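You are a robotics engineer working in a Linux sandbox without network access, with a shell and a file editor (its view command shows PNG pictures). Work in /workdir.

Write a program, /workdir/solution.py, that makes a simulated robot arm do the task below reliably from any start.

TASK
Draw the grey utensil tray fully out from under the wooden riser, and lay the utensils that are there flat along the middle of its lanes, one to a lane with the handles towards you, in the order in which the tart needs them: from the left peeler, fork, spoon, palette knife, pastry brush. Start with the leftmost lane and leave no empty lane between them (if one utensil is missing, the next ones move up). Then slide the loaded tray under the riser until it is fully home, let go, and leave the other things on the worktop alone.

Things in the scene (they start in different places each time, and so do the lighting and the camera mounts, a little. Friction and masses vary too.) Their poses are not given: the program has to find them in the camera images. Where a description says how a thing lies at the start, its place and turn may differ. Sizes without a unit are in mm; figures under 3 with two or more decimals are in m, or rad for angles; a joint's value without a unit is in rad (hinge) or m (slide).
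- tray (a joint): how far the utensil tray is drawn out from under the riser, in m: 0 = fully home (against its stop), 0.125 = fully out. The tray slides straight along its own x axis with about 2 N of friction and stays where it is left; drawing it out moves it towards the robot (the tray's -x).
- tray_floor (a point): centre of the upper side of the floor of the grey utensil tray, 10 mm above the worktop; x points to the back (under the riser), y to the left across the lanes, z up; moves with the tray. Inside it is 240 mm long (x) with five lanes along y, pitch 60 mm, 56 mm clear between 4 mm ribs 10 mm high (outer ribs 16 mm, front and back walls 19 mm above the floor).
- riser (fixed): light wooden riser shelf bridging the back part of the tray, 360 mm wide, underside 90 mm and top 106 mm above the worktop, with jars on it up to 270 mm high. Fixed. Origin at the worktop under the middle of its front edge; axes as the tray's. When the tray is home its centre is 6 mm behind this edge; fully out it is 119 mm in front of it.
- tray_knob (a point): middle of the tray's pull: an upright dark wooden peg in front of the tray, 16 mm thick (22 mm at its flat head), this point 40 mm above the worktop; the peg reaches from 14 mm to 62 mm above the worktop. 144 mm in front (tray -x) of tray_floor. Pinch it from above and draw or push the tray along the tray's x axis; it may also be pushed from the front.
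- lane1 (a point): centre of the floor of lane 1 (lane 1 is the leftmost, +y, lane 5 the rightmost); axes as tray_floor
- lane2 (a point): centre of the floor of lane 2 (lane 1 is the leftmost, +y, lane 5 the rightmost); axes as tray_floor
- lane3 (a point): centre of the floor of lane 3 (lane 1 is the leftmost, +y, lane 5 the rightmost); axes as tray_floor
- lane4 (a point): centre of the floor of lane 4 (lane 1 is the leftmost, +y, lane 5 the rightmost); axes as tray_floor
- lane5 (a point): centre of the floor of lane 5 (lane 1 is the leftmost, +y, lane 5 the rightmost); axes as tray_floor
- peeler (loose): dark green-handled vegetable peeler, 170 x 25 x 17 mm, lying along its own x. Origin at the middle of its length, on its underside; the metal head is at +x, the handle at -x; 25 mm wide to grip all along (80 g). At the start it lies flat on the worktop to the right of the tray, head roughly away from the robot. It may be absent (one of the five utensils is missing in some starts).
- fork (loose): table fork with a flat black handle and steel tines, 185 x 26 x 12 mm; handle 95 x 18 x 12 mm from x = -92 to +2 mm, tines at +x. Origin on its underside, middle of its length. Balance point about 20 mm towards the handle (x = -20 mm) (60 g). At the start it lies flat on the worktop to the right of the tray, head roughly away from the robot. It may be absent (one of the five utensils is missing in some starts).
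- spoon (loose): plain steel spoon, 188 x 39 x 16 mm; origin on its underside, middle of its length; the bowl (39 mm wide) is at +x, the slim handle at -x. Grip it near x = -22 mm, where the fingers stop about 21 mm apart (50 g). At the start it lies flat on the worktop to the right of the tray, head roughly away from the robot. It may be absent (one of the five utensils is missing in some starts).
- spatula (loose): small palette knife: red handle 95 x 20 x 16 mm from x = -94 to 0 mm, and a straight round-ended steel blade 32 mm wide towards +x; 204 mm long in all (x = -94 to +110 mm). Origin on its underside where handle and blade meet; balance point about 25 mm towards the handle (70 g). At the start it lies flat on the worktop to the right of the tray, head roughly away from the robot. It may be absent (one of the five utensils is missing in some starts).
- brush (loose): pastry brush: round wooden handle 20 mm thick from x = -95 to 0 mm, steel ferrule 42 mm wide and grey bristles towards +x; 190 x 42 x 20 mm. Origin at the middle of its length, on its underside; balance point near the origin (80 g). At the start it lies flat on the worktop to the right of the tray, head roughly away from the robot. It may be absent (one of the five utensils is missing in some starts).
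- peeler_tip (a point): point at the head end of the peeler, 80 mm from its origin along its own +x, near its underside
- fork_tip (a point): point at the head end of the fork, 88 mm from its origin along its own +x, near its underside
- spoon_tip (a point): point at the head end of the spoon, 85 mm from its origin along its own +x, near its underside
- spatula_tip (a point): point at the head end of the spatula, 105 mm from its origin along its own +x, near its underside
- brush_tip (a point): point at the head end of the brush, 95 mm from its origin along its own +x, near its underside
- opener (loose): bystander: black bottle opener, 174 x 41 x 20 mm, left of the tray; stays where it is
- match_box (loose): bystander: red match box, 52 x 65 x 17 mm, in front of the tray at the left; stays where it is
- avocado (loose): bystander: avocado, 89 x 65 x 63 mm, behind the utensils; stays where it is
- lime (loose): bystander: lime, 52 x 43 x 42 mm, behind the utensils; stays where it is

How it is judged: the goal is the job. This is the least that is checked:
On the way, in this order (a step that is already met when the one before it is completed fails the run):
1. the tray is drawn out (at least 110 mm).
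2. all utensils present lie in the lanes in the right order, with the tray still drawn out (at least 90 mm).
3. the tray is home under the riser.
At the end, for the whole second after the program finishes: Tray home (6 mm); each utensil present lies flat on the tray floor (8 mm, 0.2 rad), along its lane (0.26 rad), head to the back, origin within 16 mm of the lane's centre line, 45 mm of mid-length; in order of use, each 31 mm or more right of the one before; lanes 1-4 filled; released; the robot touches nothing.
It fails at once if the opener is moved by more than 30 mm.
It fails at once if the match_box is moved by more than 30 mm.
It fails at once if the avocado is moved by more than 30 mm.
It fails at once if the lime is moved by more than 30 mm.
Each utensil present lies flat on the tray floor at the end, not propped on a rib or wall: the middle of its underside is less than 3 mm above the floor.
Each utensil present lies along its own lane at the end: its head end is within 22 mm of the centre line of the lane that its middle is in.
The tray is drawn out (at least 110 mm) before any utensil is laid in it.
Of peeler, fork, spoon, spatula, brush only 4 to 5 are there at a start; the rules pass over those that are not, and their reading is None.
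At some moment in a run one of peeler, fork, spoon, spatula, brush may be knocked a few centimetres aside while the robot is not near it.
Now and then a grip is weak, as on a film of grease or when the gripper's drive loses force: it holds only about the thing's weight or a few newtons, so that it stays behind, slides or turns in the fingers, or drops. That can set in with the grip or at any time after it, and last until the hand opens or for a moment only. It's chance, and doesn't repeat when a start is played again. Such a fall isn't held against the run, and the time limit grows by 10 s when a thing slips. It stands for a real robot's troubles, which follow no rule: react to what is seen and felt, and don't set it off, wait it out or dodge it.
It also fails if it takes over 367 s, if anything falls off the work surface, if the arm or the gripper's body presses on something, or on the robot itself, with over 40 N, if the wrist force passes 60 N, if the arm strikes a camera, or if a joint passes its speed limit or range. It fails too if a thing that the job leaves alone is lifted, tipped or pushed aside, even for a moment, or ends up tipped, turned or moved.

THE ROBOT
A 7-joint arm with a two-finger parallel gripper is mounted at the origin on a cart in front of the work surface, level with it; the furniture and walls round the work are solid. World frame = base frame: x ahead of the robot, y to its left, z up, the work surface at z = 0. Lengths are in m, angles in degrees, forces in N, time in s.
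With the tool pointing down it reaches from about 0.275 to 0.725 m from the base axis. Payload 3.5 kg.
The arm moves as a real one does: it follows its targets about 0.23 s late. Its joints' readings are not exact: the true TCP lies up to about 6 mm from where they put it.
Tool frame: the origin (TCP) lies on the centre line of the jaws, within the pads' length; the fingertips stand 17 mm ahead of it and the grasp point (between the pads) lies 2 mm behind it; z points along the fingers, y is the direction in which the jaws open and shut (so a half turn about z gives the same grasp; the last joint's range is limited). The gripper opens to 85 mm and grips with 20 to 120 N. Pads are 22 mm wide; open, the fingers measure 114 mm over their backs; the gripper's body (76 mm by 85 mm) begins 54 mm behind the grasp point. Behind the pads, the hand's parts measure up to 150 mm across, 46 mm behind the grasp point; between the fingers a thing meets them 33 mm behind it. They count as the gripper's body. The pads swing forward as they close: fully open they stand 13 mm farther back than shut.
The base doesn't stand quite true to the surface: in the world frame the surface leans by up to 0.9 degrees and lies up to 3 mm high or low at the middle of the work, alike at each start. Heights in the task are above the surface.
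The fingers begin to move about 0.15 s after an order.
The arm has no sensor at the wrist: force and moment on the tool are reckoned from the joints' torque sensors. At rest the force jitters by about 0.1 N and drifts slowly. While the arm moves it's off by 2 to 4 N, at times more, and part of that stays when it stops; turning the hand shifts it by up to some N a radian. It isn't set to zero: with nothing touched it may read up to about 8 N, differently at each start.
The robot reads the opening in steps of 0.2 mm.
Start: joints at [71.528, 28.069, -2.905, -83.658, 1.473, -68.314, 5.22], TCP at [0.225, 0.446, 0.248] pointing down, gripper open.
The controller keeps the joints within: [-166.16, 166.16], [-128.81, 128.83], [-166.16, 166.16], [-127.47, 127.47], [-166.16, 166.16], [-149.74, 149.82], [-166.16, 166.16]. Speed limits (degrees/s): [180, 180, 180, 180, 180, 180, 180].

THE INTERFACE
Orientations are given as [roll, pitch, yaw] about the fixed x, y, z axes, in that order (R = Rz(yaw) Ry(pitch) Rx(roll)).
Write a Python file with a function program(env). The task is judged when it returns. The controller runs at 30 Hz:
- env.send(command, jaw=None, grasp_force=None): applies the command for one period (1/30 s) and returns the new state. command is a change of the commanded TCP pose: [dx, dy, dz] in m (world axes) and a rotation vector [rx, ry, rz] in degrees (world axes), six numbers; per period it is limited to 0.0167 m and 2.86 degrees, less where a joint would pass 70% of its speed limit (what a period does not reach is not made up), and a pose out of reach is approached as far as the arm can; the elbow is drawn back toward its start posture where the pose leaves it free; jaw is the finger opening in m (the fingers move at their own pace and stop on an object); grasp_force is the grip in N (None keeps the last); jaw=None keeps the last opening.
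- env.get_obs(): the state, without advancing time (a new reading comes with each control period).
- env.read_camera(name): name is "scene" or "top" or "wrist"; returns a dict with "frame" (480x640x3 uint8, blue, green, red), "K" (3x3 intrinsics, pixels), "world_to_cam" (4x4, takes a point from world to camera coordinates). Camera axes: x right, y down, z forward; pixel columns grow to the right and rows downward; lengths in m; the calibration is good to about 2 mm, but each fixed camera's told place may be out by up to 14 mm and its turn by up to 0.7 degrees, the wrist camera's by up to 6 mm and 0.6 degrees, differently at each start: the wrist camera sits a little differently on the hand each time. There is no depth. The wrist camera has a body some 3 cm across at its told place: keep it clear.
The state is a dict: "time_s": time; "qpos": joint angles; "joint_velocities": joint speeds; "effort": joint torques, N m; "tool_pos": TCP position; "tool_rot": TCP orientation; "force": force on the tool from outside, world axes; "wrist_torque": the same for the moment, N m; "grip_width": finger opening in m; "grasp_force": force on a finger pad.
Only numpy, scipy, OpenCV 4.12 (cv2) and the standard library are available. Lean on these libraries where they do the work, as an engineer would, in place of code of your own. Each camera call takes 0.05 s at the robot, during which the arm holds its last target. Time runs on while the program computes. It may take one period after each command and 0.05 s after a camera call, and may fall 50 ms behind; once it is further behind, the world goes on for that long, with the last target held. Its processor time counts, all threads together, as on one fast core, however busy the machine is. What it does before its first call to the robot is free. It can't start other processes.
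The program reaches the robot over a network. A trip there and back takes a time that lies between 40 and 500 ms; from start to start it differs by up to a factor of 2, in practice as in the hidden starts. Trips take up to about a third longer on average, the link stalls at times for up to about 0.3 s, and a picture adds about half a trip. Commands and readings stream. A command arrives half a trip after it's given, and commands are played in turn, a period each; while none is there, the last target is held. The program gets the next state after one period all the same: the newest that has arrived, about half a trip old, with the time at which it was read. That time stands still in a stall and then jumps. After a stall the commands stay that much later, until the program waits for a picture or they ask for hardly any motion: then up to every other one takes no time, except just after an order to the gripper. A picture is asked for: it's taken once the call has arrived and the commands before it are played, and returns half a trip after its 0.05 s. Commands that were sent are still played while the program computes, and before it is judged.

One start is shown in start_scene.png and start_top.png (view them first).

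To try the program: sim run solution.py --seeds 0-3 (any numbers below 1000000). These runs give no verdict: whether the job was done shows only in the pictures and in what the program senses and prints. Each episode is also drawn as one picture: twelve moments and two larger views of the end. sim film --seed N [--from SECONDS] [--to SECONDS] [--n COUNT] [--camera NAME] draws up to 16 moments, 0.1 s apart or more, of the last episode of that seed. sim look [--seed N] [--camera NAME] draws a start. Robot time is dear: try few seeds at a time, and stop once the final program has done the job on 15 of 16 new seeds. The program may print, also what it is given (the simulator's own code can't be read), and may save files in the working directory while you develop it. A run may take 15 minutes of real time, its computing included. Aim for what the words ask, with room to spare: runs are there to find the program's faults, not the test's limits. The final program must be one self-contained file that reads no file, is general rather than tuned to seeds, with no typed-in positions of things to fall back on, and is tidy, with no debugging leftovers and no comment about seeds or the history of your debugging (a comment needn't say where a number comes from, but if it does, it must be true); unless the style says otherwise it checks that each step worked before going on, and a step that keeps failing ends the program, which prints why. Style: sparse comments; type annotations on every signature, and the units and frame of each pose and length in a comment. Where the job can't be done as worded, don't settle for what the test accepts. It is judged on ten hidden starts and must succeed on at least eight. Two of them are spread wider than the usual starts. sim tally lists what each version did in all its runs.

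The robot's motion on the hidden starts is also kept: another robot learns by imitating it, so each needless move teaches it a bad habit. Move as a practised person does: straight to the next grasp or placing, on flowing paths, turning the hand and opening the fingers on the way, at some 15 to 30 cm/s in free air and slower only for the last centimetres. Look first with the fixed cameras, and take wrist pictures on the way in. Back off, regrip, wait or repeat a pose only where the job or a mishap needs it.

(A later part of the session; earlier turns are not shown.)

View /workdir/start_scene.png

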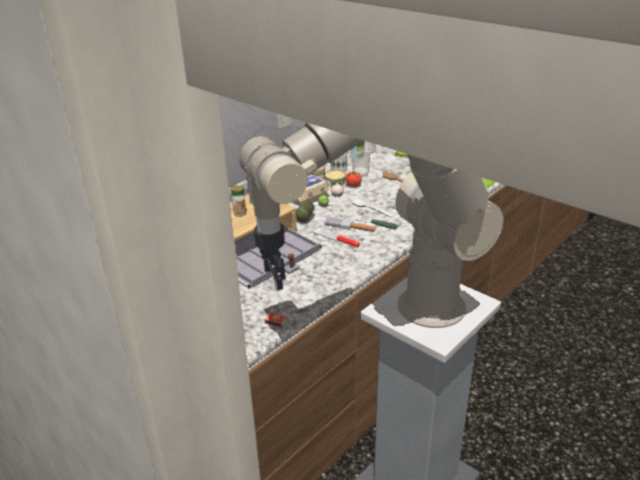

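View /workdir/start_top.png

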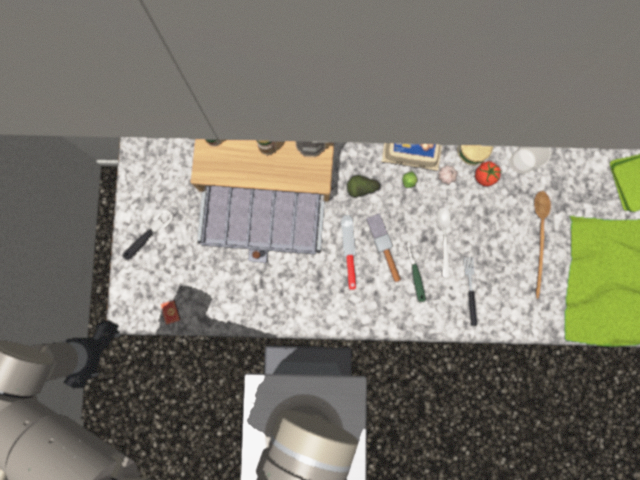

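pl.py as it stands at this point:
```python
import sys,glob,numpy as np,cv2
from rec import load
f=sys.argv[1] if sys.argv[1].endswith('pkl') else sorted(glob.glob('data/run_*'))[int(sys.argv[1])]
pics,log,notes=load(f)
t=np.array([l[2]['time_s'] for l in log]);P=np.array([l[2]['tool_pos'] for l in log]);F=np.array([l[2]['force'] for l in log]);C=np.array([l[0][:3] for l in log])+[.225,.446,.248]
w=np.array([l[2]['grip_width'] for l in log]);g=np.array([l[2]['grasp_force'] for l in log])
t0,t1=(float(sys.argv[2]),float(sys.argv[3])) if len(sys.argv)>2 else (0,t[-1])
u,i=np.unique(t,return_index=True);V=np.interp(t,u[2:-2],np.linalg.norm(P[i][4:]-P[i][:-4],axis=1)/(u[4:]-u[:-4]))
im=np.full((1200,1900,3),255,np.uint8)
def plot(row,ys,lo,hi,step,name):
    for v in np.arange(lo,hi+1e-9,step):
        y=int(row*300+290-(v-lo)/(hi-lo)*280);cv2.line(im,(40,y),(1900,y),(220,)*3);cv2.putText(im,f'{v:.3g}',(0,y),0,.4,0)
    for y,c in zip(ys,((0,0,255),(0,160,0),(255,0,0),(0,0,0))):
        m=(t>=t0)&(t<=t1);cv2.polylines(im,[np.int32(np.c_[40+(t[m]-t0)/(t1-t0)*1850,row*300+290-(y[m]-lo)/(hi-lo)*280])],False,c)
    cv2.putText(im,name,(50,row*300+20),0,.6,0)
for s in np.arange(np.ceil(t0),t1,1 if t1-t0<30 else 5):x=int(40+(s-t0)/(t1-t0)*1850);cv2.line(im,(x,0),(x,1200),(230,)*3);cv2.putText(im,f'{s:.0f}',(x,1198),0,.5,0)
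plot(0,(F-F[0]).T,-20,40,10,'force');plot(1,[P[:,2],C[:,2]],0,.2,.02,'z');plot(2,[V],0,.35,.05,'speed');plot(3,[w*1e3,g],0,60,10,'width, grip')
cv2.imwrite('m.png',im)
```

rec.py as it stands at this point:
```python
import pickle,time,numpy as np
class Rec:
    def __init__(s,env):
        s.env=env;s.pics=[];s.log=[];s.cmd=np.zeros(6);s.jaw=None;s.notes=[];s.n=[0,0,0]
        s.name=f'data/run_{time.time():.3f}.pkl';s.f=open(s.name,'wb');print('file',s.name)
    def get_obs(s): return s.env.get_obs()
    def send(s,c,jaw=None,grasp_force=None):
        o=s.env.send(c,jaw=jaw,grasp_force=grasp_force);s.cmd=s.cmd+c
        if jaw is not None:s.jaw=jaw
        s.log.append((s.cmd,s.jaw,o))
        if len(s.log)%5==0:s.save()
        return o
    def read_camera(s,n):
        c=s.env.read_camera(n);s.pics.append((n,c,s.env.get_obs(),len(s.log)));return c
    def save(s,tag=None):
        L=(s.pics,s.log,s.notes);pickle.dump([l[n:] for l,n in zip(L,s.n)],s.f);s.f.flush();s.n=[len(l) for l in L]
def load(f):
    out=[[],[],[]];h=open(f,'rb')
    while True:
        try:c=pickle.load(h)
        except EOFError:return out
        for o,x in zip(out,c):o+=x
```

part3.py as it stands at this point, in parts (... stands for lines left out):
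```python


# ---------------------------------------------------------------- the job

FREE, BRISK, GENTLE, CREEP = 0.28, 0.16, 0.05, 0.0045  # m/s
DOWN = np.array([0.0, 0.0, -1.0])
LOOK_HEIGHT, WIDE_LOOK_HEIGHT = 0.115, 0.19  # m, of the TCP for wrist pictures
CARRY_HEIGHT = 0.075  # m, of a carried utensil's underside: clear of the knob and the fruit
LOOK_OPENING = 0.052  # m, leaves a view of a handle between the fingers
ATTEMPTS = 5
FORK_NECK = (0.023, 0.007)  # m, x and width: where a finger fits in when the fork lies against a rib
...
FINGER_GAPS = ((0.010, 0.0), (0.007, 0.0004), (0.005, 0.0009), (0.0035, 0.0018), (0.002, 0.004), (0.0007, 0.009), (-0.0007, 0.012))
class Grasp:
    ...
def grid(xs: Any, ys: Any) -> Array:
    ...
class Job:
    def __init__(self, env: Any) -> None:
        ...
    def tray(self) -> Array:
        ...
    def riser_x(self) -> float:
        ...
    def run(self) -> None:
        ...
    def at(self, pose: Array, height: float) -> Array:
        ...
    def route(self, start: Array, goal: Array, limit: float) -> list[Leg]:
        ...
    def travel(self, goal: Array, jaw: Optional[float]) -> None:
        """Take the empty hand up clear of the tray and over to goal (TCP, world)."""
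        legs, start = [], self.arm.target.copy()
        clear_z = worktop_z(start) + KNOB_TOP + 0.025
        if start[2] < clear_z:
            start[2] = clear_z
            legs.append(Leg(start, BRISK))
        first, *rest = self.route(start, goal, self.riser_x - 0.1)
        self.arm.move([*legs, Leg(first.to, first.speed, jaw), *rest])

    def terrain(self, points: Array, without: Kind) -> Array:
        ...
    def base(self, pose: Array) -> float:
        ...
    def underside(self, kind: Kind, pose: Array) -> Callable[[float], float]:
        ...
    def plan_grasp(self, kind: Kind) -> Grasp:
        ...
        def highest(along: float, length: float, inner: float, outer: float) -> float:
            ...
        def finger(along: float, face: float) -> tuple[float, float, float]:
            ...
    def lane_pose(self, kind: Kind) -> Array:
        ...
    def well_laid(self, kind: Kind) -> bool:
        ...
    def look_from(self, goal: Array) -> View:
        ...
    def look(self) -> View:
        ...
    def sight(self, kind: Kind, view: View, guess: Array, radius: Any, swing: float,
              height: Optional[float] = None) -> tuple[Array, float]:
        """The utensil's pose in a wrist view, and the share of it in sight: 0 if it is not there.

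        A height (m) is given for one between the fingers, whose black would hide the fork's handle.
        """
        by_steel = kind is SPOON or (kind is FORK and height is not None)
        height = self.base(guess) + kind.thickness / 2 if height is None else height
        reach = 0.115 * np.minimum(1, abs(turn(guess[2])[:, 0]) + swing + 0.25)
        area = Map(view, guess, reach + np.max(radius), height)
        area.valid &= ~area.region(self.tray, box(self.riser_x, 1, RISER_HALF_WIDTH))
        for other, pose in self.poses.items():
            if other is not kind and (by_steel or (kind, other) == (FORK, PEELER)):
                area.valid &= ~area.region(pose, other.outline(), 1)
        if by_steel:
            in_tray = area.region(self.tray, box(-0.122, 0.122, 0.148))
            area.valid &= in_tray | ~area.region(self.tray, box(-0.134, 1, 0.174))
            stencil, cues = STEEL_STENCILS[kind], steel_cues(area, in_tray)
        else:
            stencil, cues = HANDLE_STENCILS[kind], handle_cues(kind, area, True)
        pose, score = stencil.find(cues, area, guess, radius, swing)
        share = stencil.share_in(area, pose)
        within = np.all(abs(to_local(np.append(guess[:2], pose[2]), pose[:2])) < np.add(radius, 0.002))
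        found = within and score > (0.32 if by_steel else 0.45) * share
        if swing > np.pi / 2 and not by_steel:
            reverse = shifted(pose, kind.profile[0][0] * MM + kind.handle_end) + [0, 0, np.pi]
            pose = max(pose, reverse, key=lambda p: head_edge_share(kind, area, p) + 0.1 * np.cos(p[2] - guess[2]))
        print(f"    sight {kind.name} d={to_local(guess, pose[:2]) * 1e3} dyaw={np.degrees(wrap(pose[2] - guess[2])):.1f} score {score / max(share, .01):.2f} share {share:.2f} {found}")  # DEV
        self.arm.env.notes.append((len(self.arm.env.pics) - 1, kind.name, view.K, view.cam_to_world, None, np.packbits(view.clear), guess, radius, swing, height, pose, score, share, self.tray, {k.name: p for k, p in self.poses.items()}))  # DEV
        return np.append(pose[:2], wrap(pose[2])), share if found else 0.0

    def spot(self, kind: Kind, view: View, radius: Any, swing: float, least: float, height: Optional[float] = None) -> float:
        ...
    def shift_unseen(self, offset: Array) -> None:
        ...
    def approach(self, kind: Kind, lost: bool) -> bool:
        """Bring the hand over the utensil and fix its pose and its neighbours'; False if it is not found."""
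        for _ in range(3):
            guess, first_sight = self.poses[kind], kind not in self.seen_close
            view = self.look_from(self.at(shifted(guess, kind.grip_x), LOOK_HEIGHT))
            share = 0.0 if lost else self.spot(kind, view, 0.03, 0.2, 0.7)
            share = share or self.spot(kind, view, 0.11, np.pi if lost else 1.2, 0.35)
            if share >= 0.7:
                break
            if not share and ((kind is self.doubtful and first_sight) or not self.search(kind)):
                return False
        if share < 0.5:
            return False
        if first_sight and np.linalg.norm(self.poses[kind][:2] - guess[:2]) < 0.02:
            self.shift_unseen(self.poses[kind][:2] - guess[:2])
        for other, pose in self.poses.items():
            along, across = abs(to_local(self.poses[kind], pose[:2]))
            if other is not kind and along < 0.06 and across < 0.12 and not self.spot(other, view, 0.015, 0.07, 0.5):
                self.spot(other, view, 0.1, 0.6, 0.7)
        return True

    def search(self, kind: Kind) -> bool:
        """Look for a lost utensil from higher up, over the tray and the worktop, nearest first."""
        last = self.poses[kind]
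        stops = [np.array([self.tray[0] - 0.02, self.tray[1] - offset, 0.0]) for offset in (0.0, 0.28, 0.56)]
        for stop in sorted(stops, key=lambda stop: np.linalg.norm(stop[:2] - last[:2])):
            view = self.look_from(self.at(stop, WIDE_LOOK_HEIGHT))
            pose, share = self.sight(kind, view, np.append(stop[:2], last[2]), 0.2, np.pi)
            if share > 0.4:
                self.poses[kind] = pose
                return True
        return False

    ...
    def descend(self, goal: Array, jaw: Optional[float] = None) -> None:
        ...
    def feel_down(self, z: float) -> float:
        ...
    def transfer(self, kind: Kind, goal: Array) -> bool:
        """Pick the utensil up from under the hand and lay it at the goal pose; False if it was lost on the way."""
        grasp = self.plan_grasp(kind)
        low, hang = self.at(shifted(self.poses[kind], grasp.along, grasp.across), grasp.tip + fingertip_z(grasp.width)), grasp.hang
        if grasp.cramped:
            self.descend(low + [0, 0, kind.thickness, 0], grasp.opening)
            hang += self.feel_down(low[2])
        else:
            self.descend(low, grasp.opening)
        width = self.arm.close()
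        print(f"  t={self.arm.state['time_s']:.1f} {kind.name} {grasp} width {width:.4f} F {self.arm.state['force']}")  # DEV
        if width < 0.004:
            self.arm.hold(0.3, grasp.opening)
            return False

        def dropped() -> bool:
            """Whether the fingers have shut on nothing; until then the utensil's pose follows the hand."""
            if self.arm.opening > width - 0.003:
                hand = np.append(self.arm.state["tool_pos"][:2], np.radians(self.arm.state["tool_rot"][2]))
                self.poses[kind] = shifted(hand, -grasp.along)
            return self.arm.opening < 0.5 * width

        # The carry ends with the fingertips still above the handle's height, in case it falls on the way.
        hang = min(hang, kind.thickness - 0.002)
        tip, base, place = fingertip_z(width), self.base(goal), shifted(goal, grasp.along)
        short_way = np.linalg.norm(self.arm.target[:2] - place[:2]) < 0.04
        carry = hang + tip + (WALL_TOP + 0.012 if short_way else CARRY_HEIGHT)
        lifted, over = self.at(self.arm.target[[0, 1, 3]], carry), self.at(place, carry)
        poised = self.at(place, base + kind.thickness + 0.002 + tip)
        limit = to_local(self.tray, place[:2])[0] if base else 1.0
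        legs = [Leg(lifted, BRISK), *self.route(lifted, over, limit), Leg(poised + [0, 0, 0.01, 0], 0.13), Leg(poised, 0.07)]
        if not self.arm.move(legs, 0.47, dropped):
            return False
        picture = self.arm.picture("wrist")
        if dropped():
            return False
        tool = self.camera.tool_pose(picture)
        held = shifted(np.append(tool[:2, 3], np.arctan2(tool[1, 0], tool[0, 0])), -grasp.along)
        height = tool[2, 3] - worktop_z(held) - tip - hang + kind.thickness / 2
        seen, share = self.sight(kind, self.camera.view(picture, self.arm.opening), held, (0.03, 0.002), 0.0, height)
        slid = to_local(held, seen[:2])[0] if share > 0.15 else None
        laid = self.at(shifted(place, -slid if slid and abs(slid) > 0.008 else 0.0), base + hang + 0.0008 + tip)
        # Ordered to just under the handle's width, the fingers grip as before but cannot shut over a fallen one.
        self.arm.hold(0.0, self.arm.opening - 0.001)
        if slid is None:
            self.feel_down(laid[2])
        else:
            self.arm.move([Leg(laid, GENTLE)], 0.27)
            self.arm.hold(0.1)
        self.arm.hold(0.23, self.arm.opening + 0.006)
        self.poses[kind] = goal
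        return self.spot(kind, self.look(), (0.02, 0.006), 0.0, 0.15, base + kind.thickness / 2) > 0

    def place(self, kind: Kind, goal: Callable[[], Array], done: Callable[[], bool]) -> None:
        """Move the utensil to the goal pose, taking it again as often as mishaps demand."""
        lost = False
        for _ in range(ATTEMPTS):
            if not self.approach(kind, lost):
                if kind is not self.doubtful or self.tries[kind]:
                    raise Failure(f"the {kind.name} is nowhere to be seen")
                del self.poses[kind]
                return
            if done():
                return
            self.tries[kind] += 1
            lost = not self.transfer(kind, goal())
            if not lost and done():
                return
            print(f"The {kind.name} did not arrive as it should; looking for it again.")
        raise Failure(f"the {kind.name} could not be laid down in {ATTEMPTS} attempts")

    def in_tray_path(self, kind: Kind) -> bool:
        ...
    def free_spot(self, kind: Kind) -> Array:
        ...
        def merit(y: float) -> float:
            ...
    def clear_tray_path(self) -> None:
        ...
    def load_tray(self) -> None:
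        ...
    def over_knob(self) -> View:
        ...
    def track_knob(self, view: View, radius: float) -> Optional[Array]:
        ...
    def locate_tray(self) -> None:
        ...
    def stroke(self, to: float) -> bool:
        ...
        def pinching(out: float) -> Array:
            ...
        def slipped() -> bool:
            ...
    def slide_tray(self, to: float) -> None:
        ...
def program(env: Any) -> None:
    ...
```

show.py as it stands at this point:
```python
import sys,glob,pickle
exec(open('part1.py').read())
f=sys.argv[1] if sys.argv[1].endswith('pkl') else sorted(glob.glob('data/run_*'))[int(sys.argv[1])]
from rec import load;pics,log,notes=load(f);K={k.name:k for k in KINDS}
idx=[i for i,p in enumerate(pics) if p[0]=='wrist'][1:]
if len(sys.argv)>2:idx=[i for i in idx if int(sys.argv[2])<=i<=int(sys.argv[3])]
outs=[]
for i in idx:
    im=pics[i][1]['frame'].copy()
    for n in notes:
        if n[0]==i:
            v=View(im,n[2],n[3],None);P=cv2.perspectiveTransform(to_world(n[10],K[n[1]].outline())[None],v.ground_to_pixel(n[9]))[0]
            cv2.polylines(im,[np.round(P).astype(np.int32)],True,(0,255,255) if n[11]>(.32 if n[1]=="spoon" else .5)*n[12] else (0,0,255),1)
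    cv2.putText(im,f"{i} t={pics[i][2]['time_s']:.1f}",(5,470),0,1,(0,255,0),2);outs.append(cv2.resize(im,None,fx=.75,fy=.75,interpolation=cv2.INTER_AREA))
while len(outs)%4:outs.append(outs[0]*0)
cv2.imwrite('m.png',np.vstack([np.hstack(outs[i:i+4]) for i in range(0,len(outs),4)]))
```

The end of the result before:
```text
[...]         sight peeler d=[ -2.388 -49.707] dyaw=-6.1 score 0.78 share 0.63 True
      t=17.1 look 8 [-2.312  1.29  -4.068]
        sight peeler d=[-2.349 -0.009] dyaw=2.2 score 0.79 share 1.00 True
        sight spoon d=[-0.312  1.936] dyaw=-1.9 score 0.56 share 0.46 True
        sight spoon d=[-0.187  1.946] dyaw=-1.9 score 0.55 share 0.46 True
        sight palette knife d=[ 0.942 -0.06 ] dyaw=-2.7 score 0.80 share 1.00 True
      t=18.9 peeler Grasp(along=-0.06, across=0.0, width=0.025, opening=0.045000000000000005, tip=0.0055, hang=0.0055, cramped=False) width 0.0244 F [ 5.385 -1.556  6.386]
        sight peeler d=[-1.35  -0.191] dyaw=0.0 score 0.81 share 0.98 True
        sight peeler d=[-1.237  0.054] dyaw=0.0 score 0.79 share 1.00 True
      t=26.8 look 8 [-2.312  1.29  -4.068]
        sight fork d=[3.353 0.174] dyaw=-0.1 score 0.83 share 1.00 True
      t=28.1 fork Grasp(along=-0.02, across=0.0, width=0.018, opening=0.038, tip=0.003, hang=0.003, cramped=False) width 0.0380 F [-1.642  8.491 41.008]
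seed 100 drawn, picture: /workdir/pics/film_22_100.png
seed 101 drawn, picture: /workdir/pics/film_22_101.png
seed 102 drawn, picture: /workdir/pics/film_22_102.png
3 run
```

```bash
cd /workdir && python3 show.py data/run_1799226980.221.pkl && cp m.png m1.png && python3 show.py data/run_1799226980.225.pkl && cp m.png m2.png && python3 pl.py data/run_1799226980.221.pkl 24 29
```

View /workdir/m1.png

View /workdir/pics/film_22_102.png

View /workdir/m2.png

View /workdir/m.png

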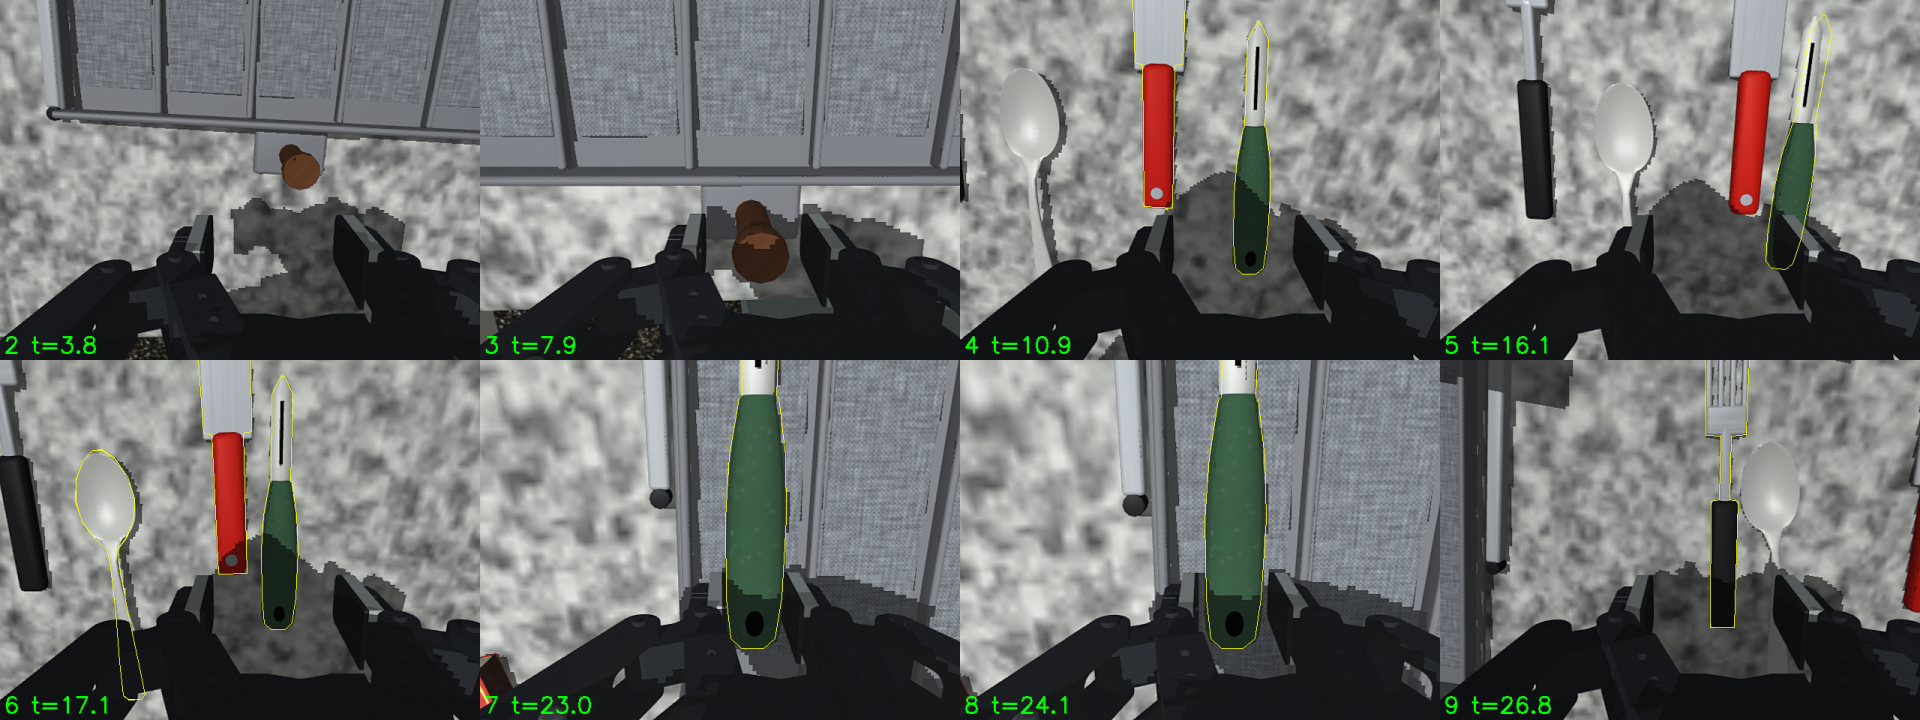

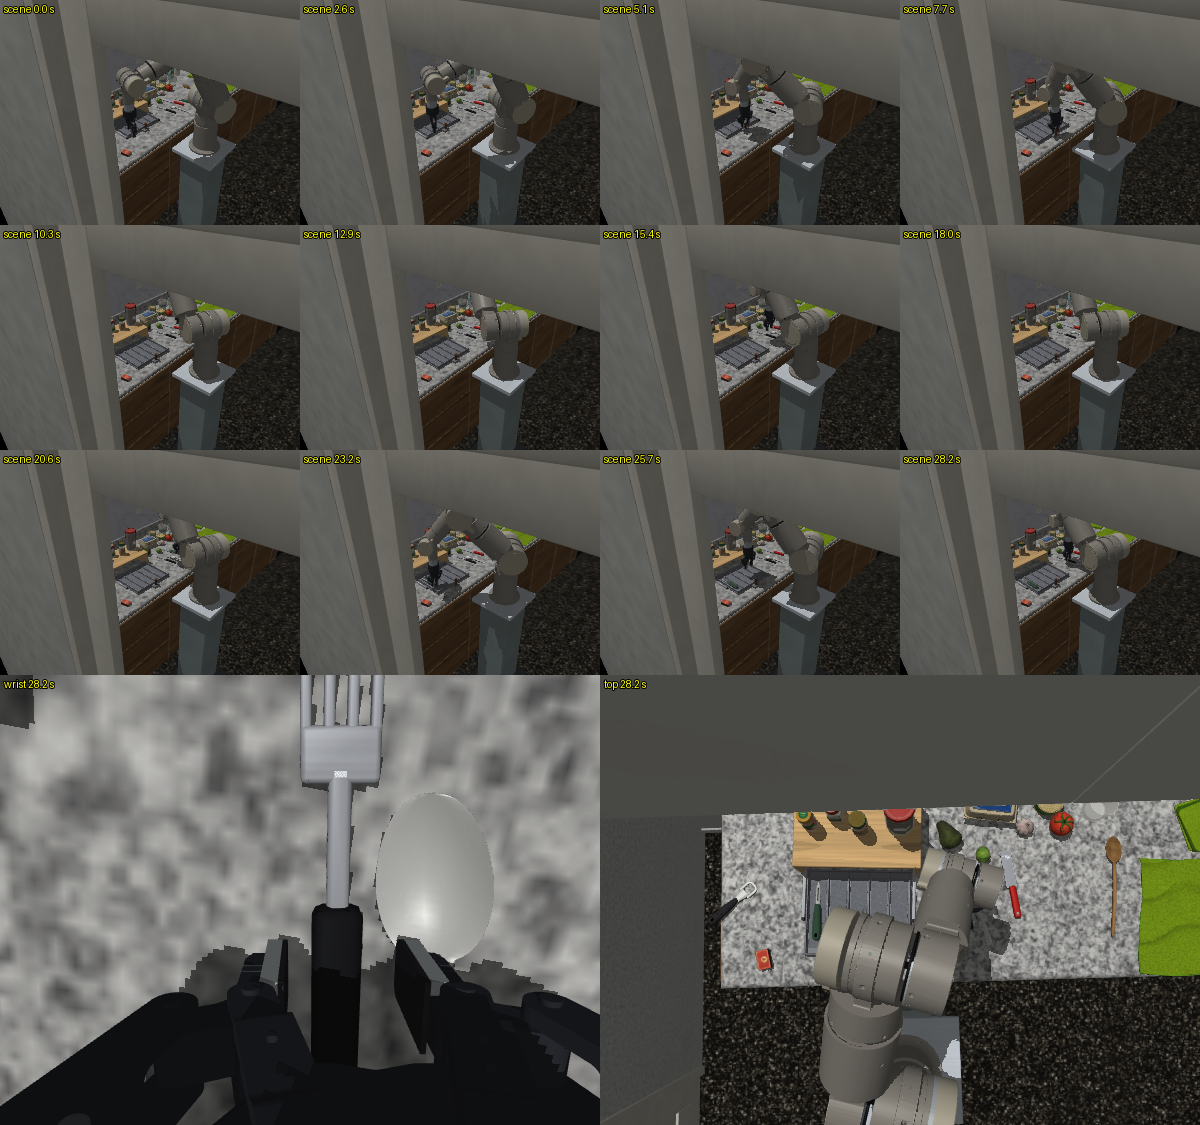

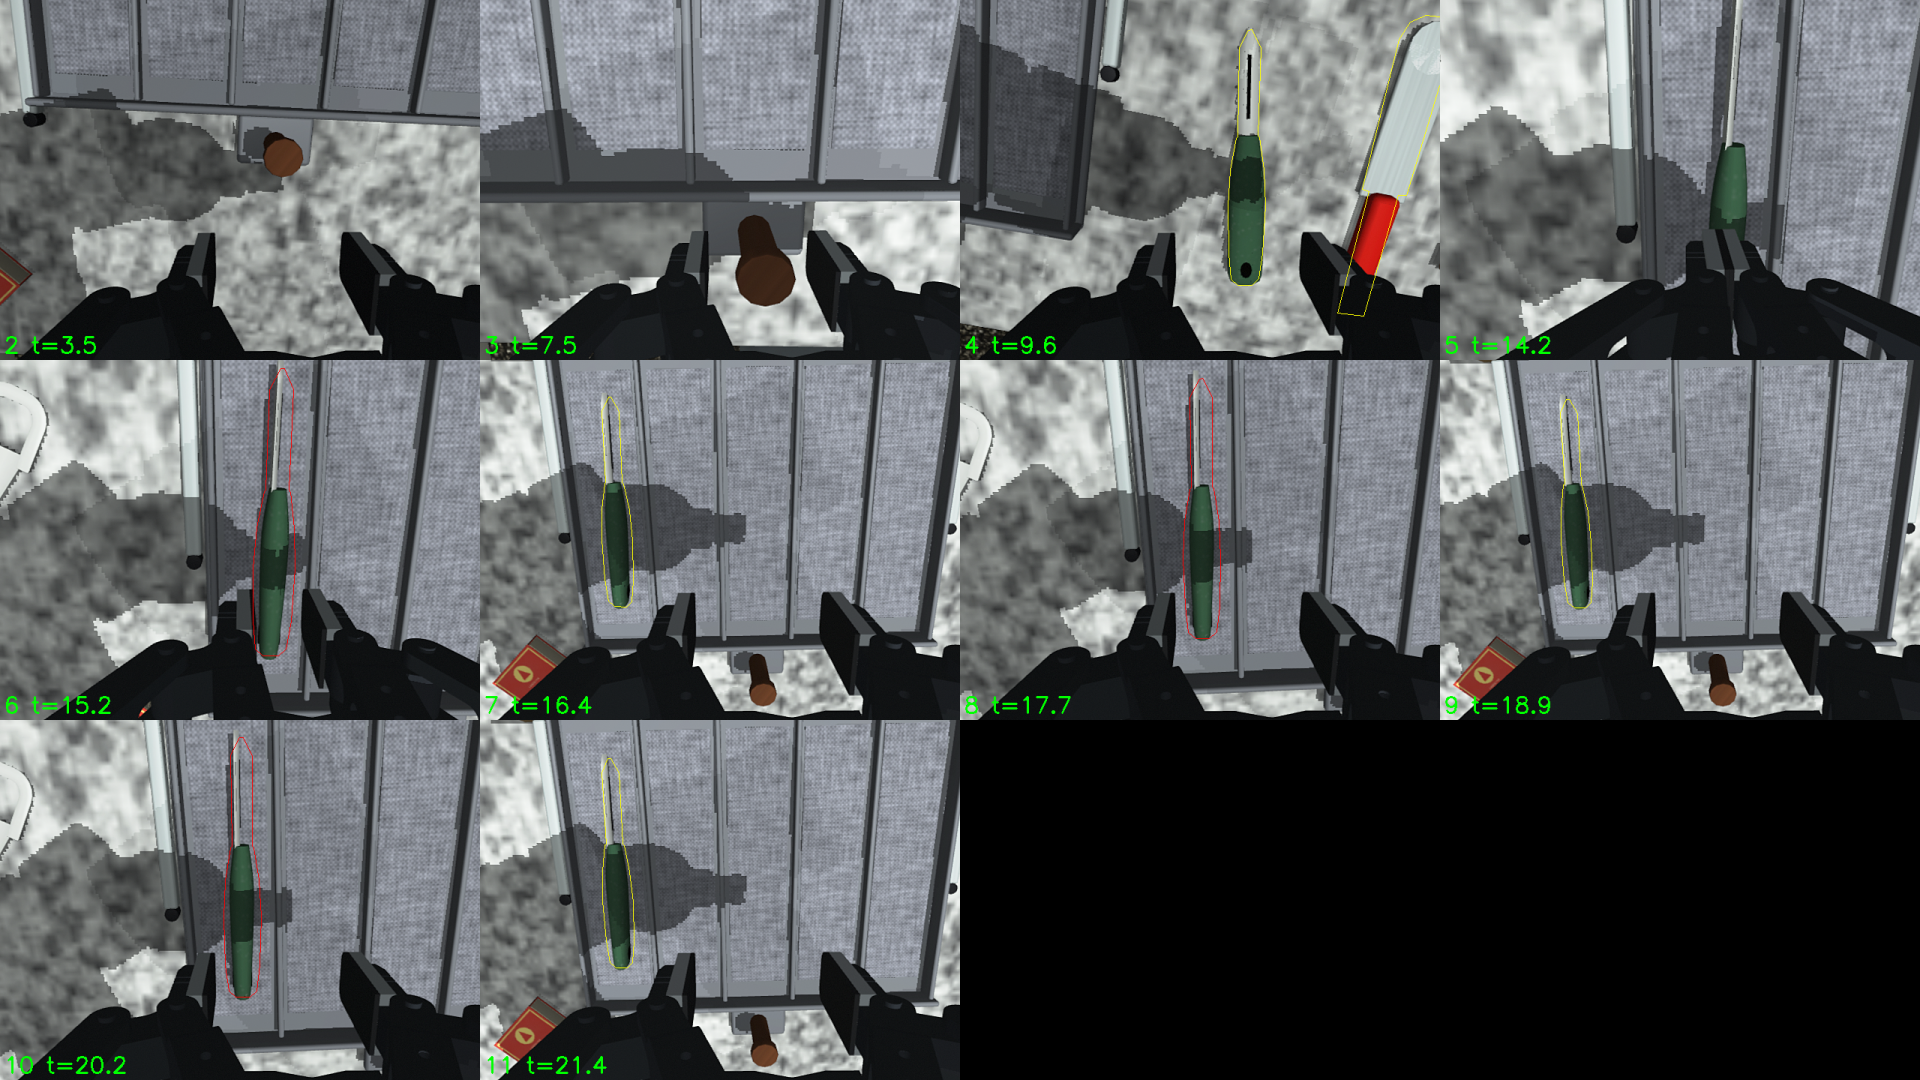

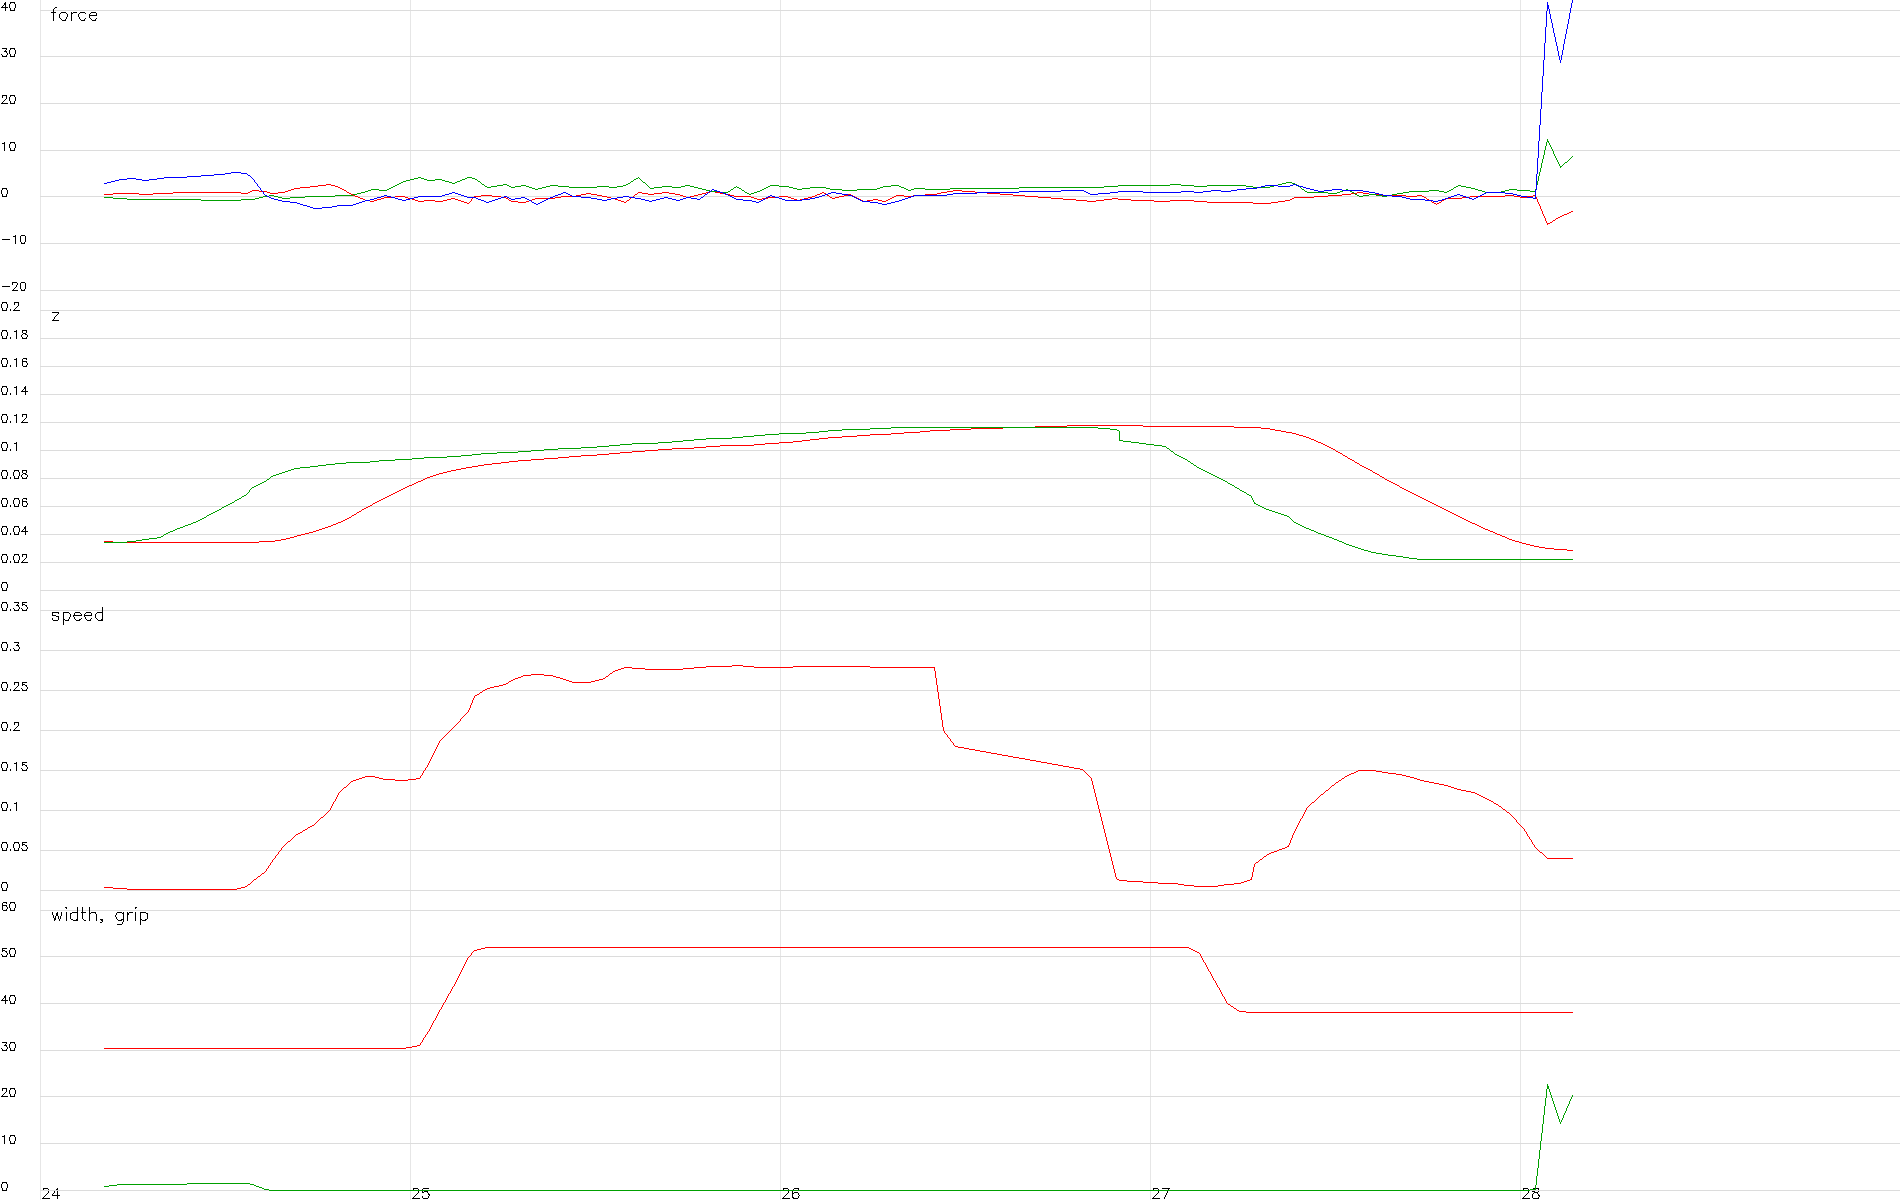

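```bash
cd /workdir && python3 - <<'E'
s=open('part3.py').read()
old=s[s.index("        for other, pose in self.poses.items():\n            along, across = abs(to_local(self.poses[kind], pose[:2]))"):s.index("    def search(")]
new='''        self.check_neighbours(kind, view)
        return True

    def check_neighbours(self, kind: Kind, view: View) -> None:
        """Update the utensils that lie, or may have been knocked, where the fingers are to go down."""
        grip = shifted(self.poses[kind], kind.grip_x)[:2]
        for other, pose in self.poses.items():
            near = np.linalg.norm(to_world(pose, other.outline()) - grip, axis=1).min() < 0.14
            if other is not kind and near and not self.spot(other, view, 0.015, 0.07, 0.3):
                knocked, share = self.sight(other, view, np.append(grip, pose[2]), (0.12, 0.07), 0.55)
                if share > 0.2:
                    self.poses[other] = knocked

'''
s=s.replace(old,new)
s=s.replace("""            start[2] = clear_z
            legs.append(Leg(start, BRISK))""","""            above_walls = start[2] > worktop_z(start) + WALL_TOP + fingertip_z(0.0)
            start[2] = clear_z
            legs.append(Leg(start, BRISK, jaw if above_walls else None))""")
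s=s.replace("# The carry ends with the fingertips still above the handle's height, in case it falls on the way.","# The carry ends with the fingertips still clear of a utensil that has fallen onto the ribs.")
s=s.replace("poised = self.at(place, base + kind.thickness + 0.002 + tip)","poised = self.at(place, base + RIB_TOP - FLOOR + kind.thickness + tip)")
s=s.replace("Leg(poised + [0, 0, 0.01, 0], 0.13), Leg(poised, 0.07)]","Leg(poised, 0.13)]")
s=s.replace("self.arm.move([Leg(laid, GENTLE)], 0.27)","self.arm.move([Leg(laid + [0, 0, 0.006, 0], 0.1), Leg(laid, GENTLE)], 0.27)")
s=s.replace('is nowhere to be seen")','is nowhere to be seen lying flat")')
s=s.replace("FREE, BRISK, GENTLE, CREEP = 0.28,","FREE, BRISK, GENTLE, CREEP = 0.27,")
open('part3.py','w').write(s)
E
cat > t_nb.py <<'E'
import sys,glob,types,io,contextlib,time
exec(open('part1.py').read()+open('part2.py').read()+open('part3.py').read())
from rec import load
np.set_printoptions(precision=1,suppress=True,linewidth=200)
K={k.name:k for k in KINDS};outs=[]
for f in sorted(glob.glob('data/run_*')):
    pics,log,notes=load(f);print(f)
    o=pics[0][2];T=np.eye(4);T[:3,:3]=Rotation.from_euler('xyz',o['tool_rot'],degrees=True).as_matrix();T[:3,3]=o['tool_pos']
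    J=Job.__new__(Job);J.camera=WristCamera(np.linalg.inv(pics[0][1]['world_to_cam']@T));J.arm=types.SimpleNamespace(env=types.SimpleNamespace(notes=[],pics=[]))
    J.camera.calibrate(pics[2][1],pics[2][2]['grip_width']);J.out=.125;done=set();J.seen_close=set()
    for n in notes:
        w=pics[n[0]][2]['grip_width']
        if w<.04 or n[0] in done or pics[n[0]][2]['tool_pos'][2]>.135:continue
        done.add(n[0])
        J.home=shifted(n[13],.125);J.poses={K[k]:p for k,p in n[14].items()};v=J.camera.view(pics[n[0]][1],w)
        if n[11]<.35*n[12]:continue
        J.poses[K[n[1]]]=n[10];old=dict(J.poses)
        t=time.process_time()
        with contextlib.redirect_stdout(io.StringIO()) as b:J.check_neighbours(K[n[1]],v)
        ch=[(k.name,to_local(old[k],J.poses[k][:2])*1e3) for k in old if np.linalg.norm(old[k][:2]-J.poses[k][:2])>.012]
        print(' ',n[0],n[1],f'{time.process_time()-t:.2f}s',b.getvalue().count('\n'),ch)
        if ch:
            im=pics[n[0]][1]['frame'].copy()
            for k,p in J.poses.items():
                P=cv2.perspectiveTransform(to_world(p,k.outline())[None],v.ground_to_pixel(J.base(p)+.008))[0]
                if abs(P).max()<3000:cv2.polylines(im,[np.round(P).astype(np.int32)],True,(0,255,255),1)
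            outs.append(im)
outs.append(load('data/run_1799225413.528.pkl')[0][8][1]['frame'])
while len(outs)%3:outs.append(outs[0]*0)
cv2.imwrite('m.png',np.vstack([np.hstack(outs[i:i+3]) for i in range(0,len(outs),3)]))
E
OPENBLAS_NUM_THREADS=1 python3 t_nb.py
```

View /workdir/m.png

```text
data/run_1799225413.501.pkl
  4 peeler 0.46s 6 []
  7 fork 0.08s 2 []
  10 fork 0.03s 1 []
  11 spoon 0.03s 1 []
  14 palette knife 0.00s 0 []
  17 brush 0.00s 0 []
data/run_1799225413.528.pkl
  4 peeler 0.02s 1 []
  7 fork 0.02s 1 []
  10 spoon 0.06s 2 []
  13 palette knife 0.00s 0 []
  14 palette knife 0.00s 0 []
  18 brush 0.00s 0 []
data/run_1799225628.601.pkl
  2 peeler 0.10s 3 [('palette knife', array([  6.2, -13. ]))]
  5 palette knife 0.00s 0 []
  10 peeler 0.10s 3 []
  13 fork 0.05s 1 []
  16 spoon 0.03s 1 []
  19 palette knife 0.00s 0 []
  22 brush 0.00s 0 []
data/run_1799225628.646.pkl
  4 peeler 0.15s 2 []
  5 peeler 0.00s 0 []
  8 fork 0.03s 1 []
  11 spoon 0.05s 2 []
  14 palette knife 0.03s 1 []
  17 brush 0.00s 0 []
data/run_1799225628.657.pkl
  4 peeler 0.18s 5 []
  7 fork 0.05s 1 []
  10 spoon 0.07s 2 []
  13 palette knife 0.07s 2 []
  16 brush 0.00s 0 []
data/run_1799225628.936.pkl
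  4 peeler 0.06s 2 [('palette knife', array([ -5.9, -10.9]))]
  7 fork 0.05s 1 []
  10 spoon 0.03s 1 []
  13 palette knife 0.00s 0 []
  16 brush 0.00s 0 []
  20 fork 0.11s 3 []
  21 fork 0.13s 4 []
  22 fork 0.15s 4 []
  23 fork 0.14s 4 []
  24 fork 0.13s 4 []
data/run_1799226674.312.pkl
  4 peeler 0.09s 3 []
  7 fork 0.04s 1 []
  8 fork 0.04s 1 []
  11 spoon 0.00s 0 []
  14 palette knife 0.00s 0 []
data/run_1799226674.355.pkl
  4 peeler 0.05s 2 []
  7 fork 0.04s 1 []
  10 spoon 0.03s 1 []
  13 palette knife 0.00s 0 []
  16 brush 0.00s 0 []
  20 fork 0.09s 3 []
data/run_1799226675.301.pkl
  4 peeler 0.08s 2 []
  7 spoon 0.13s 4 []
  13 brush 0.00s 0 []
data/run_1799226675.496.pkl
  4 peeler 0.10s 3 []
  5 peeler 0.13s 4 []
  8 fork 0.07s 2 []
  12 palette knife 0.00s 0 []
  15 brush 0.00s 0 []
  19 palette knife 0.09s 3 []
data/run_1799226980.212.pkl
  4 peeler 0.05s 1 []
  5 peeler 0.09s 2 []
  6 peeler 0.13s 3 []
  9 fork 0.06s 1 []
  11 fork 0.03s 1 []
  14 spoon 0.00s 0 []
  15 spoon 0.06s 2 []
  16 palette knife 0.00s 0 []
data/run_1799226980.221.pkl
  4 peeler 0.02s 1 []
  5 peeler 0.06s 2 []
  6 peeler 0.06s 2 []
  9 fork 0.15s 3 [('spoon', array([39.8, 26.2]))]
data/run_1799226980.225.pkl
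  4 peeler 0.03s 1 []
  8 peeler 0.00s 0 []
  10 peeler 0.00s 0 []
```

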